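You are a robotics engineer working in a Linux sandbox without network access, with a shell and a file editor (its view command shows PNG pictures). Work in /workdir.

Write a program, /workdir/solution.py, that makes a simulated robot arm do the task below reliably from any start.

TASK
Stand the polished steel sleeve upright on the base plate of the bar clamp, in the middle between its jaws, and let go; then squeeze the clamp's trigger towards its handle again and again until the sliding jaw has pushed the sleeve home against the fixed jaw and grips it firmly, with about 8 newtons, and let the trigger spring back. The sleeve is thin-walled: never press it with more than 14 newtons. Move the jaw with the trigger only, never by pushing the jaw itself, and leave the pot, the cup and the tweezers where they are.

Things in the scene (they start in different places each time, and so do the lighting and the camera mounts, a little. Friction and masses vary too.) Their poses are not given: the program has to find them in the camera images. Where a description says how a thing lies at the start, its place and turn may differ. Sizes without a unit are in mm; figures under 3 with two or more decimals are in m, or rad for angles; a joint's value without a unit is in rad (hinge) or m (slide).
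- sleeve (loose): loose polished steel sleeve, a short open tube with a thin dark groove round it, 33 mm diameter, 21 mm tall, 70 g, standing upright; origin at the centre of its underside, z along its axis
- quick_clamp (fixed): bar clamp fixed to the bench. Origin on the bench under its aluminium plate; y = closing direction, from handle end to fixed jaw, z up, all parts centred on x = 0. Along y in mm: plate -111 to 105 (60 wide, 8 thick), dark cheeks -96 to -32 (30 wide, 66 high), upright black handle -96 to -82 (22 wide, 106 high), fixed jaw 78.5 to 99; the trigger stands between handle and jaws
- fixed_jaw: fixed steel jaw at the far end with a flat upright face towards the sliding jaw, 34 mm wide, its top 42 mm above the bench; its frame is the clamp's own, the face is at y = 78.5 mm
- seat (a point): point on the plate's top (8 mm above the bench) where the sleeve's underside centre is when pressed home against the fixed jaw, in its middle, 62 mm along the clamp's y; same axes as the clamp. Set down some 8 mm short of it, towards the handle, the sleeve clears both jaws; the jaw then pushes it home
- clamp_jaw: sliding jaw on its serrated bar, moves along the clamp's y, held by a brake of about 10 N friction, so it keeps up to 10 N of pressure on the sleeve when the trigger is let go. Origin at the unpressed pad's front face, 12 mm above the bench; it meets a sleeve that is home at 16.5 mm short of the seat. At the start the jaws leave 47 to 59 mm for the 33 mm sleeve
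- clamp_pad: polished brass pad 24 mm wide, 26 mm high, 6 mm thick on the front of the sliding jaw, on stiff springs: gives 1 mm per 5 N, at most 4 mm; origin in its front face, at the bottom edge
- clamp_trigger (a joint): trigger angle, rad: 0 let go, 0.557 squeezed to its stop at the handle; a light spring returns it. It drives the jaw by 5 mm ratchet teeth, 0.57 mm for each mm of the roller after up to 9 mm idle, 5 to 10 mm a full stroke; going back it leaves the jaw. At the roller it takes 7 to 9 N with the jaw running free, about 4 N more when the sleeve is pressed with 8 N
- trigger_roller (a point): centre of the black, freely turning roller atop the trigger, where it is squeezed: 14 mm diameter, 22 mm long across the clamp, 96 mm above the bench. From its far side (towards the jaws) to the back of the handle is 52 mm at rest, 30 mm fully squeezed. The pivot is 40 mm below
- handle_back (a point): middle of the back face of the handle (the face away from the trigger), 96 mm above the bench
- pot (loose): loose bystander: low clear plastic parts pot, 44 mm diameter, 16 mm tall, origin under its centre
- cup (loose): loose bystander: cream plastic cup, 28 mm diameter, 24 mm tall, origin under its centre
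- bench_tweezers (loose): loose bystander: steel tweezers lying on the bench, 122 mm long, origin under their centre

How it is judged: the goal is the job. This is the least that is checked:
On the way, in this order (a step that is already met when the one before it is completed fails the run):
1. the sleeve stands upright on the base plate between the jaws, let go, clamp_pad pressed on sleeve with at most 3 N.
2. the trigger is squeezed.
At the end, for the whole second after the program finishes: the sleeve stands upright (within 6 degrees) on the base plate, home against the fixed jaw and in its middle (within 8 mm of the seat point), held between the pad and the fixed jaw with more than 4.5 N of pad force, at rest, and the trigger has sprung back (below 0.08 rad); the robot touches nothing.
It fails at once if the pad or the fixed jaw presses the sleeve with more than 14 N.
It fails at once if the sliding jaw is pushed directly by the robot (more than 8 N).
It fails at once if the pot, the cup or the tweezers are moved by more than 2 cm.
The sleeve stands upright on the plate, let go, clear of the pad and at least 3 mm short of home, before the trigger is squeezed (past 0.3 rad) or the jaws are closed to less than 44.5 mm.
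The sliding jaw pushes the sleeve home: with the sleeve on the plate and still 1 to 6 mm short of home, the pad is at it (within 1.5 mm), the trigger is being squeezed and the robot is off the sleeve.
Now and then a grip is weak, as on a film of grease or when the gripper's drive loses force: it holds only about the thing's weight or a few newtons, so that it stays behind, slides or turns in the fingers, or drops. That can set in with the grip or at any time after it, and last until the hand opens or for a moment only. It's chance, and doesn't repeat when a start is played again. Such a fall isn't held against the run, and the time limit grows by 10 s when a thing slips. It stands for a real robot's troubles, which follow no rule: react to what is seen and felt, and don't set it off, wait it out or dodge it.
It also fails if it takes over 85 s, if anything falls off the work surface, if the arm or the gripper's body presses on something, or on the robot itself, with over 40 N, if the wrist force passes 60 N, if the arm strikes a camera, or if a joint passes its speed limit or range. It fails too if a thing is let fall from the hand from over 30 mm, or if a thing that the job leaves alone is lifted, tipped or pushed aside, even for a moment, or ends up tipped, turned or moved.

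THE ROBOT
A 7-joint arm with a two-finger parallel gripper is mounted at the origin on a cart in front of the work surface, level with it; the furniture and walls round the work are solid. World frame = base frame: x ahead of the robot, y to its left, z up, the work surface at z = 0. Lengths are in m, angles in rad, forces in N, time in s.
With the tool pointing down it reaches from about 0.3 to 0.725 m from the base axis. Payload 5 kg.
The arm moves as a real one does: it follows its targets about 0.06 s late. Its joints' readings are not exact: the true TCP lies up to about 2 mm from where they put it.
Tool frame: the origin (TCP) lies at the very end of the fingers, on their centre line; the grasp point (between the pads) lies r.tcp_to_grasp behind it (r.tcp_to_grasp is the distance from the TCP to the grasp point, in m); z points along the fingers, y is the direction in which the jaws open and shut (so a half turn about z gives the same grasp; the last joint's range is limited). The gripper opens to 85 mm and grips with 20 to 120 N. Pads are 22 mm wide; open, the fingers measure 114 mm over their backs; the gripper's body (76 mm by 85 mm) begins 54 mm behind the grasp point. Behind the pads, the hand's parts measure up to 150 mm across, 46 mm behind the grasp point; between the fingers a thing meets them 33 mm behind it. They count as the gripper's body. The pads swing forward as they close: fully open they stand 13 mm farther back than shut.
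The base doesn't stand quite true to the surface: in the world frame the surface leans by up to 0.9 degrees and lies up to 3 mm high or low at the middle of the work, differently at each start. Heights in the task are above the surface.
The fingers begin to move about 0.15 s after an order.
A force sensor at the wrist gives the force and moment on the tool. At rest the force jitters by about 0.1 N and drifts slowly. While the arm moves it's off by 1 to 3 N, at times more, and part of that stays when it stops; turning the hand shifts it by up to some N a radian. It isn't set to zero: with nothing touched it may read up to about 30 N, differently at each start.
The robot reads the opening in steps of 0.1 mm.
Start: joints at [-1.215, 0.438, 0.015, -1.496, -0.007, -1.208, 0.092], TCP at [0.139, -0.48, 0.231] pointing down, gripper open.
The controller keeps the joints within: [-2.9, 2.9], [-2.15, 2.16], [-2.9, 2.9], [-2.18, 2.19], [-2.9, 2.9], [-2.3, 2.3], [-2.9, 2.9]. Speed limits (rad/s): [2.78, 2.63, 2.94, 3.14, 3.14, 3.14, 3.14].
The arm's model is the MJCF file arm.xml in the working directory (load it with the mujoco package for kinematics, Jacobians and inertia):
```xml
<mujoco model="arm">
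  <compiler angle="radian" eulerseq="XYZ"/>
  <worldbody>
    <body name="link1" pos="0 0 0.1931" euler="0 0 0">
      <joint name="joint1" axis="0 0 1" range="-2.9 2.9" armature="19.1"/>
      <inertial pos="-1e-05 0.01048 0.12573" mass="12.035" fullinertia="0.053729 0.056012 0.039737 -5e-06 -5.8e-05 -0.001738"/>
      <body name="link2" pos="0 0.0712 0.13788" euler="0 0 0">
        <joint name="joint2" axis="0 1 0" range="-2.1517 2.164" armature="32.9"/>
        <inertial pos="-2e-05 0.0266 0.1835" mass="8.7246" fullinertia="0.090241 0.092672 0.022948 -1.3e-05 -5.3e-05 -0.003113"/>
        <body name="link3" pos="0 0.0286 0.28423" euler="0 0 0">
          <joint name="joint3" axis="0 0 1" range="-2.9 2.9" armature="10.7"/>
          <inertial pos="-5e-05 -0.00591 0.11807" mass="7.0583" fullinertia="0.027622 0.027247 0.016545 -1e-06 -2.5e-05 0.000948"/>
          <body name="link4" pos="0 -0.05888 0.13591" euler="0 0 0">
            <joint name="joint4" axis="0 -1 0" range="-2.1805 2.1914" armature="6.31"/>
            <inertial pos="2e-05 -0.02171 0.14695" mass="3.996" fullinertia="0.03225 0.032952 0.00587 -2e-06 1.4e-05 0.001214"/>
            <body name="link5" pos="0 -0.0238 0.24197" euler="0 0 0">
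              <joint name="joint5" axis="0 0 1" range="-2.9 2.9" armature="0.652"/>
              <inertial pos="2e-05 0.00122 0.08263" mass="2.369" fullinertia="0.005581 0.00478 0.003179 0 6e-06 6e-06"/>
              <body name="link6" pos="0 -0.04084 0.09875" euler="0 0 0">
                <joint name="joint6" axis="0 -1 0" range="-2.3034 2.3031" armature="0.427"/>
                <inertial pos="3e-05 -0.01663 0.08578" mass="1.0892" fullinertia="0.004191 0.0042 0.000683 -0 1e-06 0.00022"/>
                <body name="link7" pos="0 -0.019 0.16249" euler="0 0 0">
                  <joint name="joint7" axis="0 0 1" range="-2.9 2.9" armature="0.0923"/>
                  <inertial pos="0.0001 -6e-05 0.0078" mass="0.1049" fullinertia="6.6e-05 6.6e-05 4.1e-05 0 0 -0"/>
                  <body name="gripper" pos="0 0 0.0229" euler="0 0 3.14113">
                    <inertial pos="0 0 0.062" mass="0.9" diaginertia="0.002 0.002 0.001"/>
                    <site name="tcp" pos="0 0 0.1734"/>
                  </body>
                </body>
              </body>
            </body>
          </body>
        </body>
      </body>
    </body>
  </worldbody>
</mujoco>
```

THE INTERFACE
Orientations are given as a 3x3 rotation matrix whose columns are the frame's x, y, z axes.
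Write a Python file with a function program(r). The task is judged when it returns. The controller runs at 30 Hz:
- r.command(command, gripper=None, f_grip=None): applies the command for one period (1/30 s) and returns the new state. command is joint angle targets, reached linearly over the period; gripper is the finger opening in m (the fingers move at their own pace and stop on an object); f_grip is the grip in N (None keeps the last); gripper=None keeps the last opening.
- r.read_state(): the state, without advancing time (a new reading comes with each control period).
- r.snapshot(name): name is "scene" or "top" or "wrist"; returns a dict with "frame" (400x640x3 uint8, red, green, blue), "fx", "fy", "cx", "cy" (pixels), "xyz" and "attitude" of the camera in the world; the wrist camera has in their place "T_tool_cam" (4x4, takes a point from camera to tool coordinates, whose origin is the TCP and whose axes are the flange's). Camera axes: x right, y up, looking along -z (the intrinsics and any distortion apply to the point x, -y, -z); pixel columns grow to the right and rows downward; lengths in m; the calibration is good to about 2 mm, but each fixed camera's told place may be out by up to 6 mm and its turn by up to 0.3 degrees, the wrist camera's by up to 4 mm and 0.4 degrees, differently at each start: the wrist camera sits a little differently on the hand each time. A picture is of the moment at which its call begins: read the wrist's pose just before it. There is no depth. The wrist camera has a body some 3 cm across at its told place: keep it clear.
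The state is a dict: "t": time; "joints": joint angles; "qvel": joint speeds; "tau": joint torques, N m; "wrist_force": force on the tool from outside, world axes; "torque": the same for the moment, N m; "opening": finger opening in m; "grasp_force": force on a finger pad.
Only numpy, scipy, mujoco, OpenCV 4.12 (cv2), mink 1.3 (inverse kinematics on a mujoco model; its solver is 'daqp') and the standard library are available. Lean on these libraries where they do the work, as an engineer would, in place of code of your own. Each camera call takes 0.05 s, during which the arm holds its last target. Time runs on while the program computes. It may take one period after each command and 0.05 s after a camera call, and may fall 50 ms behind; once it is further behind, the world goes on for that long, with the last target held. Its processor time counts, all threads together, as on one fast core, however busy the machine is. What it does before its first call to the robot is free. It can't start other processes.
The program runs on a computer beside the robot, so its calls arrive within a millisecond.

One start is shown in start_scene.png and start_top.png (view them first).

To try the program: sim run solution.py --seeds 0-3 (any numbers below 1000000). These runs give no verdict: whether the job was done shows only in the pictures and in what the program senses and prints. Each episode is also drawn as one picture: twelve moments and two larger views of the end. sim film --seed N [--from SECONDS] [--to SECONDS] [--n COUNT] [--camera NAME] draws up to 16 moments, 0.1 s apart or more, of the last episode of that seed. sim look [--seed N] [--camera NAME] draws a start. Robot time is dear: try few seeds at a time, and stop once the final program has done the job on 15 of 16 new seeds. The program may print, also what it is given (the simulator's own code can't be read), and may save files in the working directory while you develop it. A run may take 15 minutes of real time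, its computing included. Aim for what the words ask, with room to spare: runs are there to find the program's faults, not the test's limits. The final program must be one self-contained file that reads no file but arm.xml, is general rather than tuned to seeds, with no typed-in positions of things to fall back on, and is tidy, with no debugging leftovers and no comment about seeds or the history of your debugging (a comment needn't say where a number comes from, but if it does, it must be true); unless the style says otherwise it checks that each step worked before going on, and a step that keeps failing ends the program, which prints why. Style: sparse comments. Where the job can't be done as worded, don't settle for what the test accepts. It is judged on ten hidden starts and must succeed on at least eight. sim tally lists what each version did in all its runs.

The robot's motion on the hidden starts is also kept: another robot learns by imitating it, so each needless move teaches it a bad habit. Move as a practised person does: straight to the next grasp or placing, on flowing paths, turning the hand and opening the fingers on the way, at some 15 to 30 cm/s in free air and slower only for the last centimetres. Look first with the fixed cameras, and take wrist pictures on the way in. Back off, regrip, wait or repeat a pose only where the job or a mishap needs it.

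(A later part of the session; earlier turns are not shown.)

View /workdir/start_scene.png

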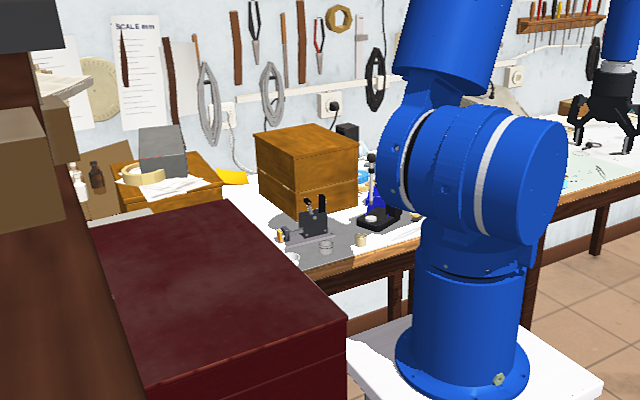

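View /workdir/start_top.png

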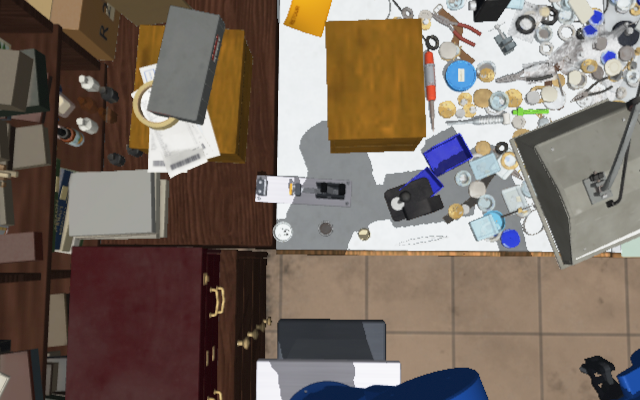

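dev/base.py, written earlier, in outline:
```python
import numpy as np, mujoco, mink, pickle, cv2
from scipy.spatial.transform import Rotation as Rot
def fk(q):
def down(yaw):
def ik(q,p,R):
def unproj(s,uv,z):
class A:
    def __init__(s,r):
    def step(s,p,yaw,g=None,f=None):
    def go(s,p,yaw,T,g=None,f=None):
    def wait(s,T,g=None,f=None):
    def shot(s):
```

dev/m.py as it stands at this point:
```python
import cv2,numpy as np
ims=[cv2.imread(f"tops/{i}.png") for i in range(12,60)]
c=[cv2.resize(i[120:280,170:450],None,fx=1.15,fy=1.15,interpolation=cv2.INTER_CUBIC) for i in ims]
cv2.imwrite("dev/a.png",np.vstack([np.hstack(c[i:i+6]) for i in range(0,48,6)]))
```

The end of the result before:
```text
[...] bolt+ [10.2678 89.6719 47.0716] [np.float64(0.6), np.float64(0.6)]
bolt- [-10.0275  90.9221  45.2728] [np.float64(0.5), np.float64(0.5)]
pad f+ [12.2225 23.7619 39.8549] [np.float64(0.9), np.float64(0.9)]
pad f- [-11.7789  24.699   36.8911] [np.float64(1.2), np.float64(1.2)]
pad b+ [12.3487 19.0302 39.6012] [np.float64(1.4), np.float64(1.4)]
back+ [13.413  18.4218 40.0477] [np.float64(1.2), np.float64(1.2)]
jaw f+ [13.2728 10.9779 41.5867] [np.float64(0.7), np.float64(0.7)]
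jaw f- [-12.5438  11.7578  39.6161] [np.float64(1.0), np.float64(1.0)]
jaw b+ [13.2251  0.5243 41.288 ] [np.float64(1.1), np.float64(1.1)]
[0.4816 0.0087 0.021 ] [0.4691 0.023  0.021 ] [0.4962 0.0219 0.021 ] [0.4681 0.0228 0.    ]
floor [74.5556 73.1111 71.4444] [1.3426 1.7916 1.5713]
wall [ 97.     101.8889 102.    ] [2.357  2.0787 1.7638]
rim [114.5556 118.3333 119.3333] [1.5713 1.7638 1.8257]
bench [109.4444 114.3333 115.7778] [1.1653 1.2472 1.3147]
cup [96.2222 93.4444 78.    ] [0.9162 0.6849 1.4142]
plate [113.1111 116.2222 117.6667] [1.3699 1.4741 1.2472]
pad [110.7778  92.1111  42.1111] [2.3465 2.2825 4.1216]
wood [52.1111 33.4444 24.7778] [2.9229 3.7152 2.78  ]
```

```bash
cd /workdir; cat > dev/vis.py <<'E'
import numpy as np, cv2
from scipy.spatial.transform import Rotation

def rot_z(a):
    c, s = np.cos(a), np.sin(a)
    return np.array([[c, -s, 0], [s, c, 0], [0, 0, 1.0]])

class View:
    def __init__(self, shot, tcp=None, attitude=None):
        self.rgb = shot["frame"]
        self.focal = np.array([shot["fx"], -shot["fy"]])
        self.centre = np.array([shot["cx"], shot["cy"]])
        if tcp is None:
            self.pos, self.rot = np.array(shot["xyz"]), np.array(shot["attitude"])
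        else:
            mount = np.array(shot["T_tool_cam"])
            self.pos, self.rot = tcp + attitude @ mount[:3, 3], attitude @ mount[:3, :3]
        self.tcp, self.attitude = tcp, attitude
    def project(self, points):
        c = (points - self.pos) @ self.rot
        return self.centre + self.focal * c[..., :2] / -c[..., 2:]
    def unproject(self, pixels, z):
        xy = (np.asarray(pixels, float) - self.centre) / self.focal
        ray = np.concatenate([xy, -np.ones_like(xy[..., :1])], -1) @ self.rot.T
        return self.pos + ray * (z - self.pos[2]) / ray[..., 2:]

def sample(image, pixels):
    flat = pixels.reshape(-1, pixels.shape[-2], 2).astype(np.float32)
    out = cv2.remap(image, flat, None, cv2.INTER_LINEAR, borderMode=cv2.BORDER_REPLICATE)
    return out.reshape(pixels.shape[:-1] + image.shape[2:])
E
cat > dev/t.py <<'E'
import sys; sys.path.insert(0,"dev")
from base import *
from vis import *
top,S,log=pickle.load(open("data/hover0.pkl","rb"))
P=23.5
B=[(-30,30,-111,105,0,8),(11,15,-96,-32,8,66),(-15,-11,-96,-32,8,66),(-11,11,-96,-82,8,106),(-11,11,-58,-44,89,103),(-17,17,78.5,82.5,8,42),(-17,17,82.5,99,8,42),(-12,12,P-6,P,12,38),(-13,13,P-24,P-12,10,40)]
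out=[]
for i,p in ((2,[.5622,.0587,-.0015,-.0809]),(3,[.5622,.0587,-.0015,-.0809]),(4,[.5622,.0587,-.0015,-.0809]),(5,[0.5584,0.0539,0.0019,-0.0922])):
    v=View(S[i]); k=4; im=cv2.resize((255*(v.rgb[...,::-1]/255.)**.6).astype(np.uint8),None,fx=k,fy=k,interpolation=cv2.INTER_CUBIC)
    U=[]
    for b in B:
        c=np.array([[b[i&1],b[2+(i>>1&1)],b[4+(i>>2)]] for i in range(8)])/1000
        u=(v.project(c@rot_z(p[3]).T+p[:3])+.5)*k-.5; U.append(u)
        for a in range(8):
            for m in (1,2,4):
                if not a&m and (a|m)>=4: cv2.line(im,tuple(u[a].round().astype(int)),tuple(u[a|m].round().astype(int)),(0,0,255),1,cv2.LINE_AA)
    U=np.vstack(U); lo=np.maximum(U.min(0)-20,0).astype(int); hi=(U.max(0)+20).astype(int)
    im=im[lo[1]:hi[1],lo[0]:hi[0]]
    if im.shape[1]>im.shape[0]: im=np.rot90(im)
    out.append(np.pad(im,((0,1600-im.shape[0]),(0,0),(0,0))))
cv2.imwrite("dev/a.png",np.hstack(out))
E
python dev/t.py
```

View /workdir/dev/a.png

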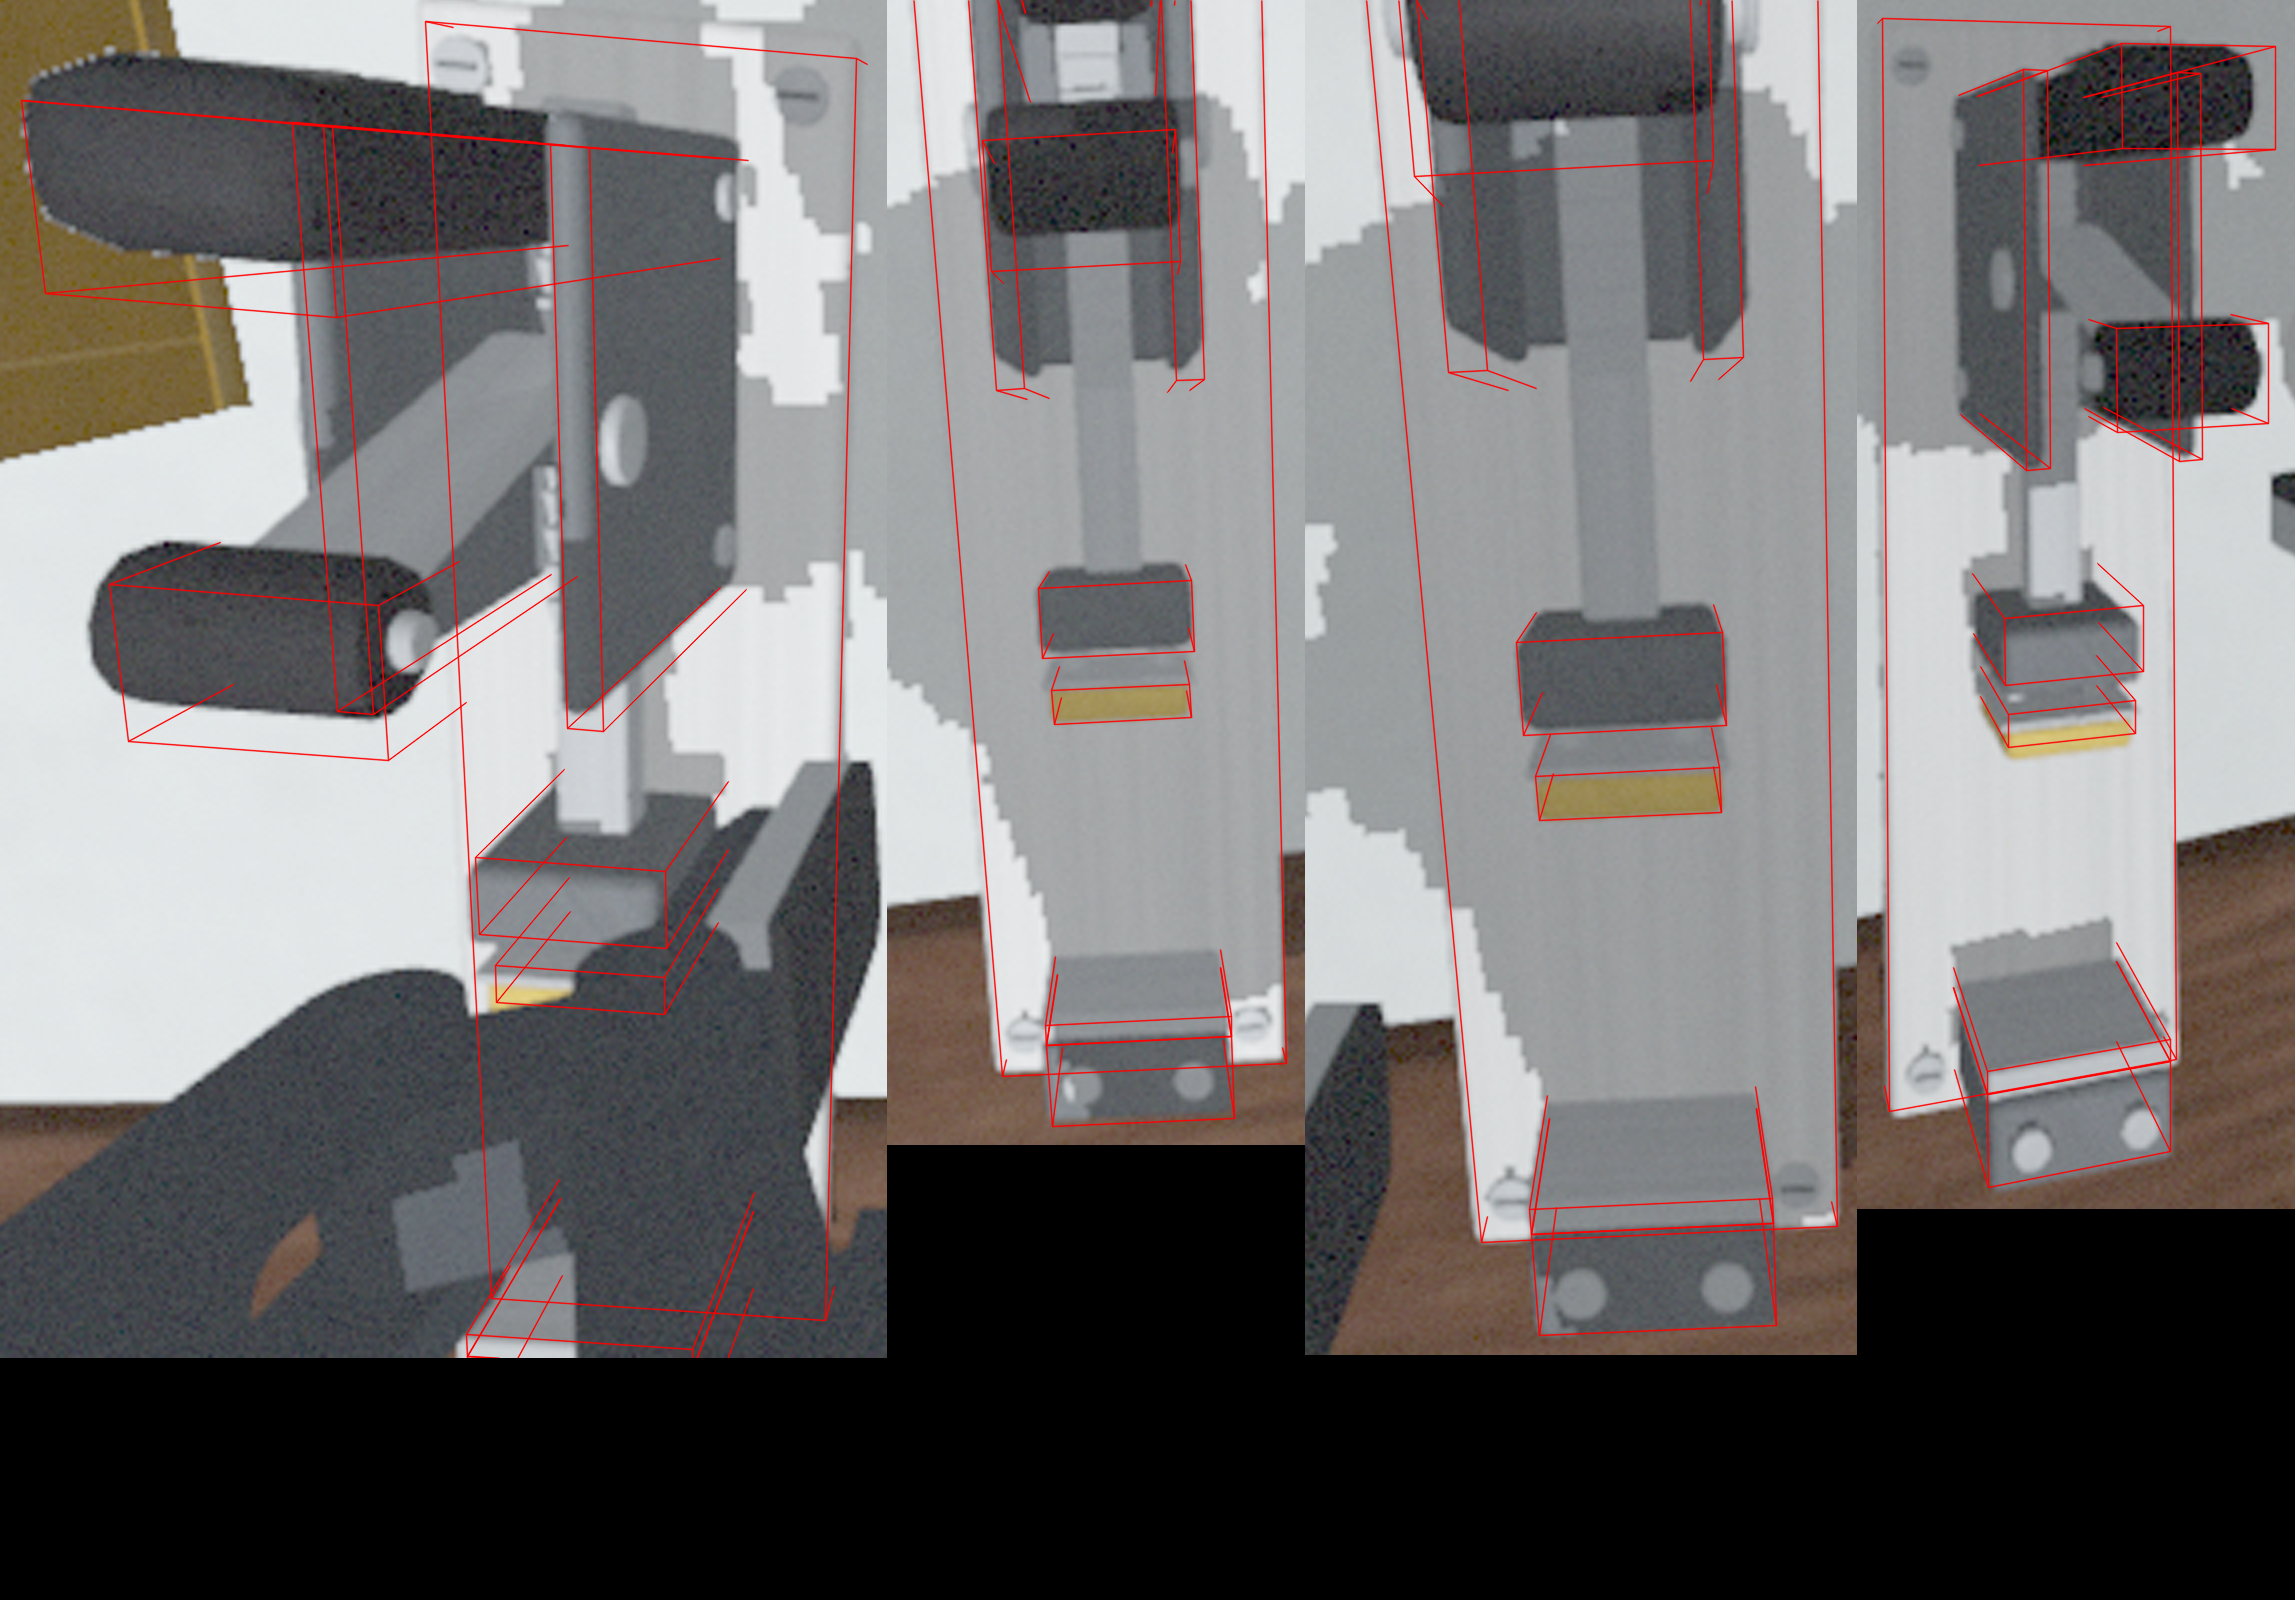

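```bash
cd /workdir; cat >> dev/vis.py <<'E'


SLEEVE_R, SLEEVE_H, BORE_R = 0.0165, 0.021, 0.0135
PLATE_TOP, JAW_FACE, HANDLE_BACK, ROLLER_Z = 0.008, 0.0785, -0.096, 0.096
DARK, LIGHT, BRASS = range(3)

# Clamp parts in mm: low corner, high corner, edge radius, look, slides with the jaw.
PARTS = [
    ((-30, -111, 0), (30, 105, 8), 0, LIGHT, False),
    ((-15, -96, 8), (-11, -32, 66), 1, DARK, False),
    ((11, -96, 8), (15, -32, 66), 1, DARK, False),
    ((-11, -96, 40), (11, -82, 106), 3, DARK, False),
    ((-11, -58, 89), (11, -44, 103), 6.9, DARK, False),
    ((-17, 78.5, 8), (17, 99, 42), 0.5, DARK, False),
    ((-13, -24, 10), (13, -12, 40), 1.5, DARK, True),
    ((-12, -6, 12), (12, 0, 38), 0.5, BRASS, True),
]


def hand_boxes(opening, holding=False):
    inner = opening / 2
    boxes = [((-0.038, -0.043, -0.17), (0.038, 0.043, -0.070))]
    for half_x, outer, back, front in ((0.012, inner + 0.010, -0.040, 0.0), (0.015, inner + 0.022, -0.055, -0.030),
                                       (0.020, 0.060 + 0.35 * inner, -0.110, -0.052)):
        boxes.append(((-half_x, inner, back), (half_x, outer, front)))
        boxes.append(((-half_x, -outer, back), (half_x, -inner, front)))
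    if holding:
        boxes.append(((-0.021, -0.018, -0.020), (0.021, 0.018, 0.012)))
    return np.array(boxes)


def hidden(eye, points, boxes):
    """For each point and box: does the box lie between the eye and the point?"""
    t = (boxes[None] - eye) / (points - eye + 1e-12)[:, None, None]
    enter, leave = t.min(2).max(2), t.max(2).min(2)
    return (enter < leave) & (enter < 0.995) & (leave > 0)


class Clamp:
    """Pose of the clamp and the place of its pad along its y axis."""

    def __init__(self, origin, yaw, pad=JAW_FACE - 0.053):
        self.origin, self.rot, self.pad = np.array(origin, float), rot_z(yaw), pad

    @property
    def yaw(self):
        return np.arctan2(self.rot[1, 0], self.rot[0, 0])

    def to_world(self, points):
        return np.asarray(points) @ self.rot.T + self.origin

    def to_local(self, points):
        return (np.asarray(points) - self.origin) @ self.rot

    def boxes(self):
        return np.array([np.array([lo, hi]) / 1000 + [0, self.pad * slides, 0] for lo, hi, _, _, slides in PARTS])

    def outline(self, eye, spacing):
        """Points on the parts' visible outlines, their outward normals and their part numbers."""
        boxes, found = self.boxes(), []
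        for part, box in enumerate(boxes):
            radius = PARTS[part][2] / 1000
            core = box + [[radius], [-radius]]
            facing = [eye < core[0], eye > core[1]]
            for along in range(3):
                a, b = (along + 1) % 3, (along + 2) % 3
                length = box[1, along] - box[0, along] - 2 * min(radius + 0.001, 0.004)
                count = int(length / spacing / (2 if part == 0 else 1))
                for i, j in ((0, 0), (0, 1), (1, 0), (1, 1)):
                    if count < 1 or facing[i][a] == facing[j][b] or (radius > 0.005 and along != 0):
                        continue
                    points, normal = np.zeros((count, 3)), np.zeros(3)
                    points[:, along] = box[:, along].mean() + length * ((np.arange(count) + 0.5) / count - 0.5)
                    points[:, a], points[:, b] = core[i, a], core[j, b]
                    normal[a], normal[b] = core[j, b] - eye[b], eye[a] - core[i, a]
                    normal *= np.sign(normal[a] * (i - 0.5) + normal[b] * (j - 0.5)) / np.linalg.norm(normal)
                    found.append(np.c_[points + radius * normal, np.tile([*normal, part], (count, 1))])
        found = np.vstack(found)
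        points, normals, parts = found[:, :3], found[:, 3:6], found[:, 6].astype(int)
        blocked = hidden(eye, points, boxes)
        blocked[np.arange(len(parts)), parts] = False
        seen = ~blocked.any(1)
        return points[seen], normals[seen], parts[seen]

    def edge_profiles(self, view, reach):
        """Edge strength across each outline point, and how its pixel moves with the 7 unknowns."""
        local, normals, parts = self.outline(self.to_local(view.pos), 0.003)
        points = self.to_world(local)
        pixels = view.project(points)
        seen = ((pixels > 4) & (pixels < np.array(view.rgb.shape[1::-1]) - 5)).all(1) & ~view.covered(points)
        points, normals, parts, pixels = points[seen], normals[seen] @ self.rot.T, parts[seen], pixels[seen]
        per_metre = (view.project(points[:, None] + 1e-4 * np.eye(3)) - pixels[:, None]) / 1e-4
        tangent = np.einsum("nk,nkp->np", np.cross(normals, points - view.pos), per_metre)
        across = tangent[:, ::-1] * [1, -1] / np.linalg.norm(tangent, axis=1, keepdims=True)
        shift = np.einsum("nkp,np->nk", per_metre, across)
        outward = np.sign((shift * normals).sum(1, keepdims=True))
        across, shift = across * outward, shift * outward
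        slides, look = np.array([[p[4], p[3]] for p in PARTS])[parts].T
        jacobian = np.c_[shift, np.cross(points - self.origin, shift), slides * (shift @ self.rot[:, 1])]
        steps = np.arange(-2 * reach - 2, 2 * reach + 3) / 2
        colour = sample(view.log, pixels[:, None] + steps[:, None] * across[:, None])
        signal = np.einsum("nsc,nc->ns", colour, np.array([[1, 1, 1], [-1, -1, -1], [-3, -3, 6]])[look] / 3)
        return np.maximum(signal[:, 4:] - signal[:, :-4], 0), jacobian, slides.astype(bool)

    def move(self, delta):
        self.origin = self.origin + delta[:3]
        self.rot = Rotation.from_rotvec(delta[3:6]).as_matrix() @ self.rot
        self.pad += delta[6]

    def fitted(self, view, spread, pad_spread):
        """A copy fitted to the picture's edges, and the share of the outline that found an edge."""
        fit = copy.copy(self)
        reach = int(1.5 * max(spread, pad_spread) * view.focal[0] / (view.pos[2] - 0.08)) + 4
        strength, jacobian, slides = fit.edge_profiles(view, reach)
        if (~slides).sum() < 25:
            return fit, 0.0
        votes = gaussian_filter1d(np.minimum(strength, 0.3), 2, axis=1)

        def best(deltas, rows):
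            column = np.clip(np.rint(2 * (deltas @ jacobian[rows].T + reach)), 0, 4 * reach).astype(int)
            return deltas[votes[np.flatnonzero(rows), column].sum(1).argmax()]

        grid = np.zeros((15, 15, 3, 7))
        span = np.linspace(-spread, spread, 15)
        grid[..., 0], grid[..., 1], grid[..., 2] = np.meshgrid(span, span, span[3::4], indexing="ij")
        delta = best(grid.reshape(-1, 7), ~slides)
        delta = best(delta + np.outer(np.linspace(-pad_spread, pad_spread, 41), np.eye(7)[6]), slides)
        fit.move(delta)

        prior = np.diag(1 / np.array([spread, spread, 0.003, 0.005, 0.005, 0.02, pad_spread]) ** 2)
        strength, jacobian, slides = fit.edge_profiles(view, 6)
        offsets, rows, step = np.arange(-12, 13) / 2, np.arange(len(strength)), np.zeros(7)
        for width in (3, 2, 1.5, 1, 1, 0.8):
            expected = jacobian @ step
            peak = (strength * np.exp(-0.125 * ((offsets - expected[:, None]) / width) ** 2)).argmax(1)
            near = np.clip(peak[:, None] + np.arange(-2, 3), 0, 24)
            mass = strength[rows[:, None], near] ** 2 + 1e-9
            found = (mass * offsets[near]).sum(1) / mass.sum(1)
            weight = np.clip(strength[rows, peak] / 0.2 - 0.2, 0, 1) / (1 + ((found - expected) / width) ** 2) ** 2
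            weighted = jacobian.T * weight
            step = np.linalg.solve(weighted @ jacobian + prior, weighted @ found - prior @ delta)
        fit.move(step)
        return fit, float(np.mean(weight > 0.25))


class Map:
    """The top picture redrawn on a world grid over the arm's reach."""
    CELL = 0.002

    def __init__(self, view, z):
        self.xy = np.stack(np.meshgrid(np.arange(0.28, 0.76, self.CELL), np.arange(-0.36, 0.36, self.CELL), indexing="ij"), -1)
        self.log = sample(view.log, view.project(np.dstack([self.xy, np.full(self.xy.shape[:2], z)])))
        self.grey = self.log.mean(2)


def find_clamp(view):
    chart = Map(view, 0.05)
    coarse = cv2.resize(chart.grey, None, fx=0.5, fy=0.5, interpolation=cv2.INTER_AREA)
    span = np.arange(-30, 31) * 2 * Map.CELL
    grid = np.stack(np.meshgrid(span, span, [0.0], indexing="ij"), -1)[:, :, 0]
    boxes = Clamp(np.zeros(3), 0).boxes()
    boxes[1, 1, 0] = boxes[2, 1, 0]
    best = (-1,)
    for yaw in np.radians(np.arange(-180, 180, 5)):
        local = (grid @ rot_z(yaw))[:, :, None, :2]
        inside = ((local > boxes[:, 0, :2]) & (local < boxes[:, 1, :2])).all(3)
        plate, dark = inside[..., 0].astype(np.float32), inside[..., [1, 5, 6]].any(2)
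        template = plate * (dark.sum() / plate.sum() - dark)
        mean = cv2.filter2D(coarse, -1, plate / plate.sum())
        variance = cv2.filter2D(coarse ** 2, -1, plate / plate.sum()) - mean ** 2
        score = cv2.filter2D(coarse, -1, template) / np.sqrt((variance + 0.01) * plate.sum() * (template ** 2).sum())
        i, j = np.unravel_index(score.argmax(), score.shape)
        if score[i, j] > best[0]:
            best = (score[i, j], chart.xy[2 * i, 2 * j] + Map.CELL / 2, yaw)
    clamp = Clamp([*best[1], 0], best[2])
    for spread in (0.008, 0.003):
        clamp, support = clamp.fitted(view, spread, 0.007)
    return clamp, best[0], support
E
python - <<'E'
s=open("/workdir/dev/vis.py").read()
s=s.replace("import numpy as np, cv2","import numpy as np, cv2, copy\nfrom scipy.ndimage import gaussian_filter1d\ncv2.setNumThreads(1)")
s=s.replace("tcp=None, attitude=None):","tcp=None, attitude=None, hand=None):")
s=s.replace("        self.tcp, self.attitude = tcp, attitude\n","""        self.tcp, self.attitude, self.hand = tcp, attitude, hand
        self.log = cv2.LUT(self.rgb, np.log(np.arange(256, dtype=np.float32) + 20))
    def covered(self, points):
        if self.hand is None:
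            return np.zeros(len(points), bool)
        return hidden((self.pos - self.tcp) @ self.attitude, (points - self.tcp) @ self.attitude, self.hand).any(1)
""")
open("/workdir/dev/vis.py","w").write(s)
E
cat > dev/t.py <<'E'
import sys,time; sys.path.insert(0,"dev")
from base import *
from vis import *
top,S,log=pickle.load(open("data/hover0.pkl","rb"))
def show(c): return np.r_[c.origin*1000,np.degrees(Rot.from_matrix(c.rot).as_rotvec()),c.pad*1000].round(1)
t=time.time(); c0,sc,su=find_clamp(View(top)); print(time.time()-t,show(c0),sc,su)
out=[]
for s in S:
    t=time.time(); v=View(s,s["p"],s["R"],hand_boxes(s["opening"])); c,su=c0.fitted(v,.01,.004); print(round(time.time()-t,3),show(c),su)
    k=3; im=cv2.resize((255*(v.rgb[...,::-1]/255.)**.6).astype(np.uint8),None,fx=k,fy=k,interpolation=cv2.INTER_CUBIC)
    P=c.to_world(c.outline(c.to_local(v.pos),.003)[0]); P=P[~v.covered(P)]; U=(v.project(P)+.5)*k-.5
    for u in U: cv2.circle(im,tuple(u.round().astype(int)),1,(0,0,255),-1)
    lo=np.maximum(U.min(0)-20,0).astype(int); hi=(U.max(0)+20).astype(int)
    im=im[lo[1]:hi[1],lo[0]:hi[0]]
    if im.shape[1]>im.shape[0]: im=np.rot90(im)
    out.append(np.pad(im,((0,1200-im.shape[0]),(0,0),(0,0))))
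cv2.imwrite("dev/a.png",np.hstack(out))
for i in range(60):
    d=dict(top); d["frame"]=np.ascontiguousarray(cv2.imread(f"tops/{i}.png")[...,::-1]); c,sc,su=find_clamp(View(d)); print(i,show(c),round(sc,2),round(su,2))
E
OMP_NUM_THREADS=1 python dev/t.py
```

View /workdir/dev/a.png

```text
1.4062025547027588 [564.6  54.3  -1.9   0.1  -0.3  -5.1  26.8] 0.6790757750161351 0.7184986595174263
0.048 [564.4  55.1  -0.    0.4  -0.7  -5.3  28.6] 0.6597510373443983
0.045 [563.5  55.5   0.9   0.4  -0.7  -4.8  27.5] 0.6305418719211823
0.047 [562.5  55.8   2.3   0.5  -0.7  -4.7  26.8] 0.6337209302325582
0.046 [562.5  54.7   0.6   0.3  -0.5  -4.7  26.8] 0.5714285714285714
0.043 [562.   55.    1.6   0.3  -0.4  -4.8  26.5] 0.5536723163841808
0.051 [557.9  54.   -3.    0.1  -0.1  -4.8  27.8] 0.4744744744744745
0 [564.6  54.3  -1.9   0.1  -0.3  -5.1  26.8] 0.68 0.72
1 [558.3  74.8   4.6   0.6  -0.2  -9.6  26.7] 0.67 0.68
2 [573.6  58.5  -7.9  -0.3  -0.2 -15.6  23.3] 0.7 0.64
3 [589.1  60.1  -6.6  -0.1  -0.1 -14.2  27.8] 0.66 0.68
4 [542.7  46.9  -0.9   0.2  -0.2 -13.3  30.3] 0.67 0.65
5 [558.8  74.3  -8.8  -0.4  -0.2 -16.5  20. ] 0.69 0.59
6 [583.9  63.5  -7.4  -0.2  -0.2 -13.4  27.2] 0.61 0.67
7 [492.9 189.9   2.7   0.5  -0.1  -2.   29.7] 0.7 0.65
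8 [573.7  73.2  -4.9  -0.   -0.2  -9.7  21.3] 0.66 0.71
9 [574.1  51.9 -10.5  -0.6  -0.2  -2.   19.3] 0.62 0.65
10 [568.3  46.1  -4.9   0.1  -0.3  -1.6  24. ] 0.75 0.63
11 [528.4  71.7  -1.3   0.2  -0.  -16.1  31.4] 0.66 0.75
12 [558.8  34.   -7.6  -0.3  -0.1 -17.7  30.4] 0.69 0.64
13 [567.2  64.6  -2.    0.   -0.2 -17.1  30.3] 0.67 0.69
14 [430.8 128.3   0.2   0.1   0.3  -3.6  25.1] 0.58 0.72
15 [566.5  16.9   0.3  -0.   -0.1 -11.4  24.9] 0.72 0.65
16 [574.7   8.2  -9.1  -0.5  -0.1  -2.3  20. ] 0.68 0.64
17 [567.3  35.1   3.2   0.3  -0.2  -5.7  28.8] 0.7 0.67
18 [576.7  37.2  -9.5  -0.6  -0.2  -7.3  24.4] 0.68 0.66
19 [527.2  80.2  -9.4  -0.4  -0.3  -7.2  22.7] 0.68 0.69
20 [561.8  34.3   0.2   0.4  -0.1   1.2  28. ] 0.62 0.64
21 [429.3  13.1  -0.5   0.1  -0.  166.   25.5] 0.59 0.23
22 [545.1  67.8  -7.4  -0.3   0.   -3.5  19.5] 0.64 0.62
23 [579.9  83.4  -3.4   0.3  -0.2 -15.8  29. ] 0.67 0.69
24 [577.9  36.2  -0.2   0.1  -0.1 -16.5  28.8] 0.71 0.66
25 [555.9  38.1  -4.6   0.3  -0.3  -5.3  20.9] 0.71 0.62
26 [566.7  52.3  -6.7  -0.3  -0.  -15.2  25.5] 0.67 0.67
27 [590.5  75.4  -7.5  -0.1  -0.2 -15.8  23.4] 0.65 0.66
28 [550.8  55.6  -0.7   0.4  -0.1   0.8  26.3] 0.67 0.74
29 [535.7  11.9  -8.8  -0.3  -0.1 -11.3  19.6] 0.74 0.7
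30 [592.3  52.7  -8.2  -0.2  -0.2 -17.2  24.8] 0.6 0.7
31 [571.6  25.8  -3.7   0.1  -0.1 -15.1  31.1] 0.66 0.59
32 [471.1 185.8   0.5   0.4   0.1  -5.6  29.9] 0.66 0.7
33 [542.8  22.2  -8.8  -0.6   0.   -7.9  21.5] 0.64 0.64
34 [575.1  65.8  -1.1   0.2  -0.2  -0.6  25.8] 0.63 0.65
35 [547.8  17.9  -2.    0.1  -0.   -1.9  29.3] 0.68 0.59
36 [552.8  42.5  -8.1  -0.4  -0.1  -1.9  21.9] 0.65 0.67
37 [523.6  48.8  -3.9  -0.   -0.1 -18.   21.8] 0.71 0.66
38 [561.9   7.8  -2.4  -0.3  -0.2  -9.3  25. ] 0.69 0.66
39 [527.5 -58.9  -2.2   0.    0.1 167.3  45.1] 0.62 0.34
40 [558.4  36.2  -2.7  -0.2   0.  -13.3  27.1] 0.65 0.66
41 [551.4  35.2  -0.9  -0.1   0.2  -7.6  24.5] 0.7 0.65
42 [436.7 133.4  -2.3   0.1   0.4  -5.4  21.7] 0.67 0.7
43 [574.   27.3  -4.    0.1  -0.2 -12.   24.5] 0.76 0.67
44 [552.9  55.2  -4.3  -0.3  -0.1 -11.2  27.7] 0.68 0.69
45 [555.5  58.2  -5.6  -0.   -0.2  -6.5  24.2] 0.68 0.72
46 [591.1   7.8  -1.6   0.   -0.1  -3.1  25.8] 0.65 0.62
47 [585.   23.8  -2.8  -0.3  -0.4  -0.7  25.8] 0.65 0.76
48 [432.1  41.6  -2.    0.2  -0.2 175.1  25.5] 0.64 0.31
49 [563.    1.5  -7.8  -0.2   0.1  -2.   25.2] 0.7 0.65
50 [523.   39.   -5.6  -0.1  -0.2  -9.1  24.4] 0.71 0.63
51 [583.7  46.    0.7   0.4  -0.1  -5.8  25.1] 0.71 0.64
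52 [557.2  69.1  -5.1   0.2  -0.  -17.4  22.2] 0.7 0.7
53 [456.6 142.   -2.8  -0.3  -0.1  -6.5  31.8] 0.62 0.72
54 [468.4 135.2  -2.9   0.2   0.3 -16.1  31. ] 0.61 0.68
55 [516.6  98.6   3.1   0.5  -0.1   0.4  21.2] 0.64 0.75
56 [558.4  40.8  -7.9  -0.1  -0.2 -10.4  26.6] 0.68 0.7
57 [543.3   6.6  -7.1  -0.5  -0.   -4.8  22.1] 0.71 0.66
58 [579.3  45.1  -0.7   0.2  -0.3 -16.3  26.1] 0.77 0.68
59 [536.8  40.8  -3.7   0.3  -0.1   1.3  20.9] 0.69 0.57
```

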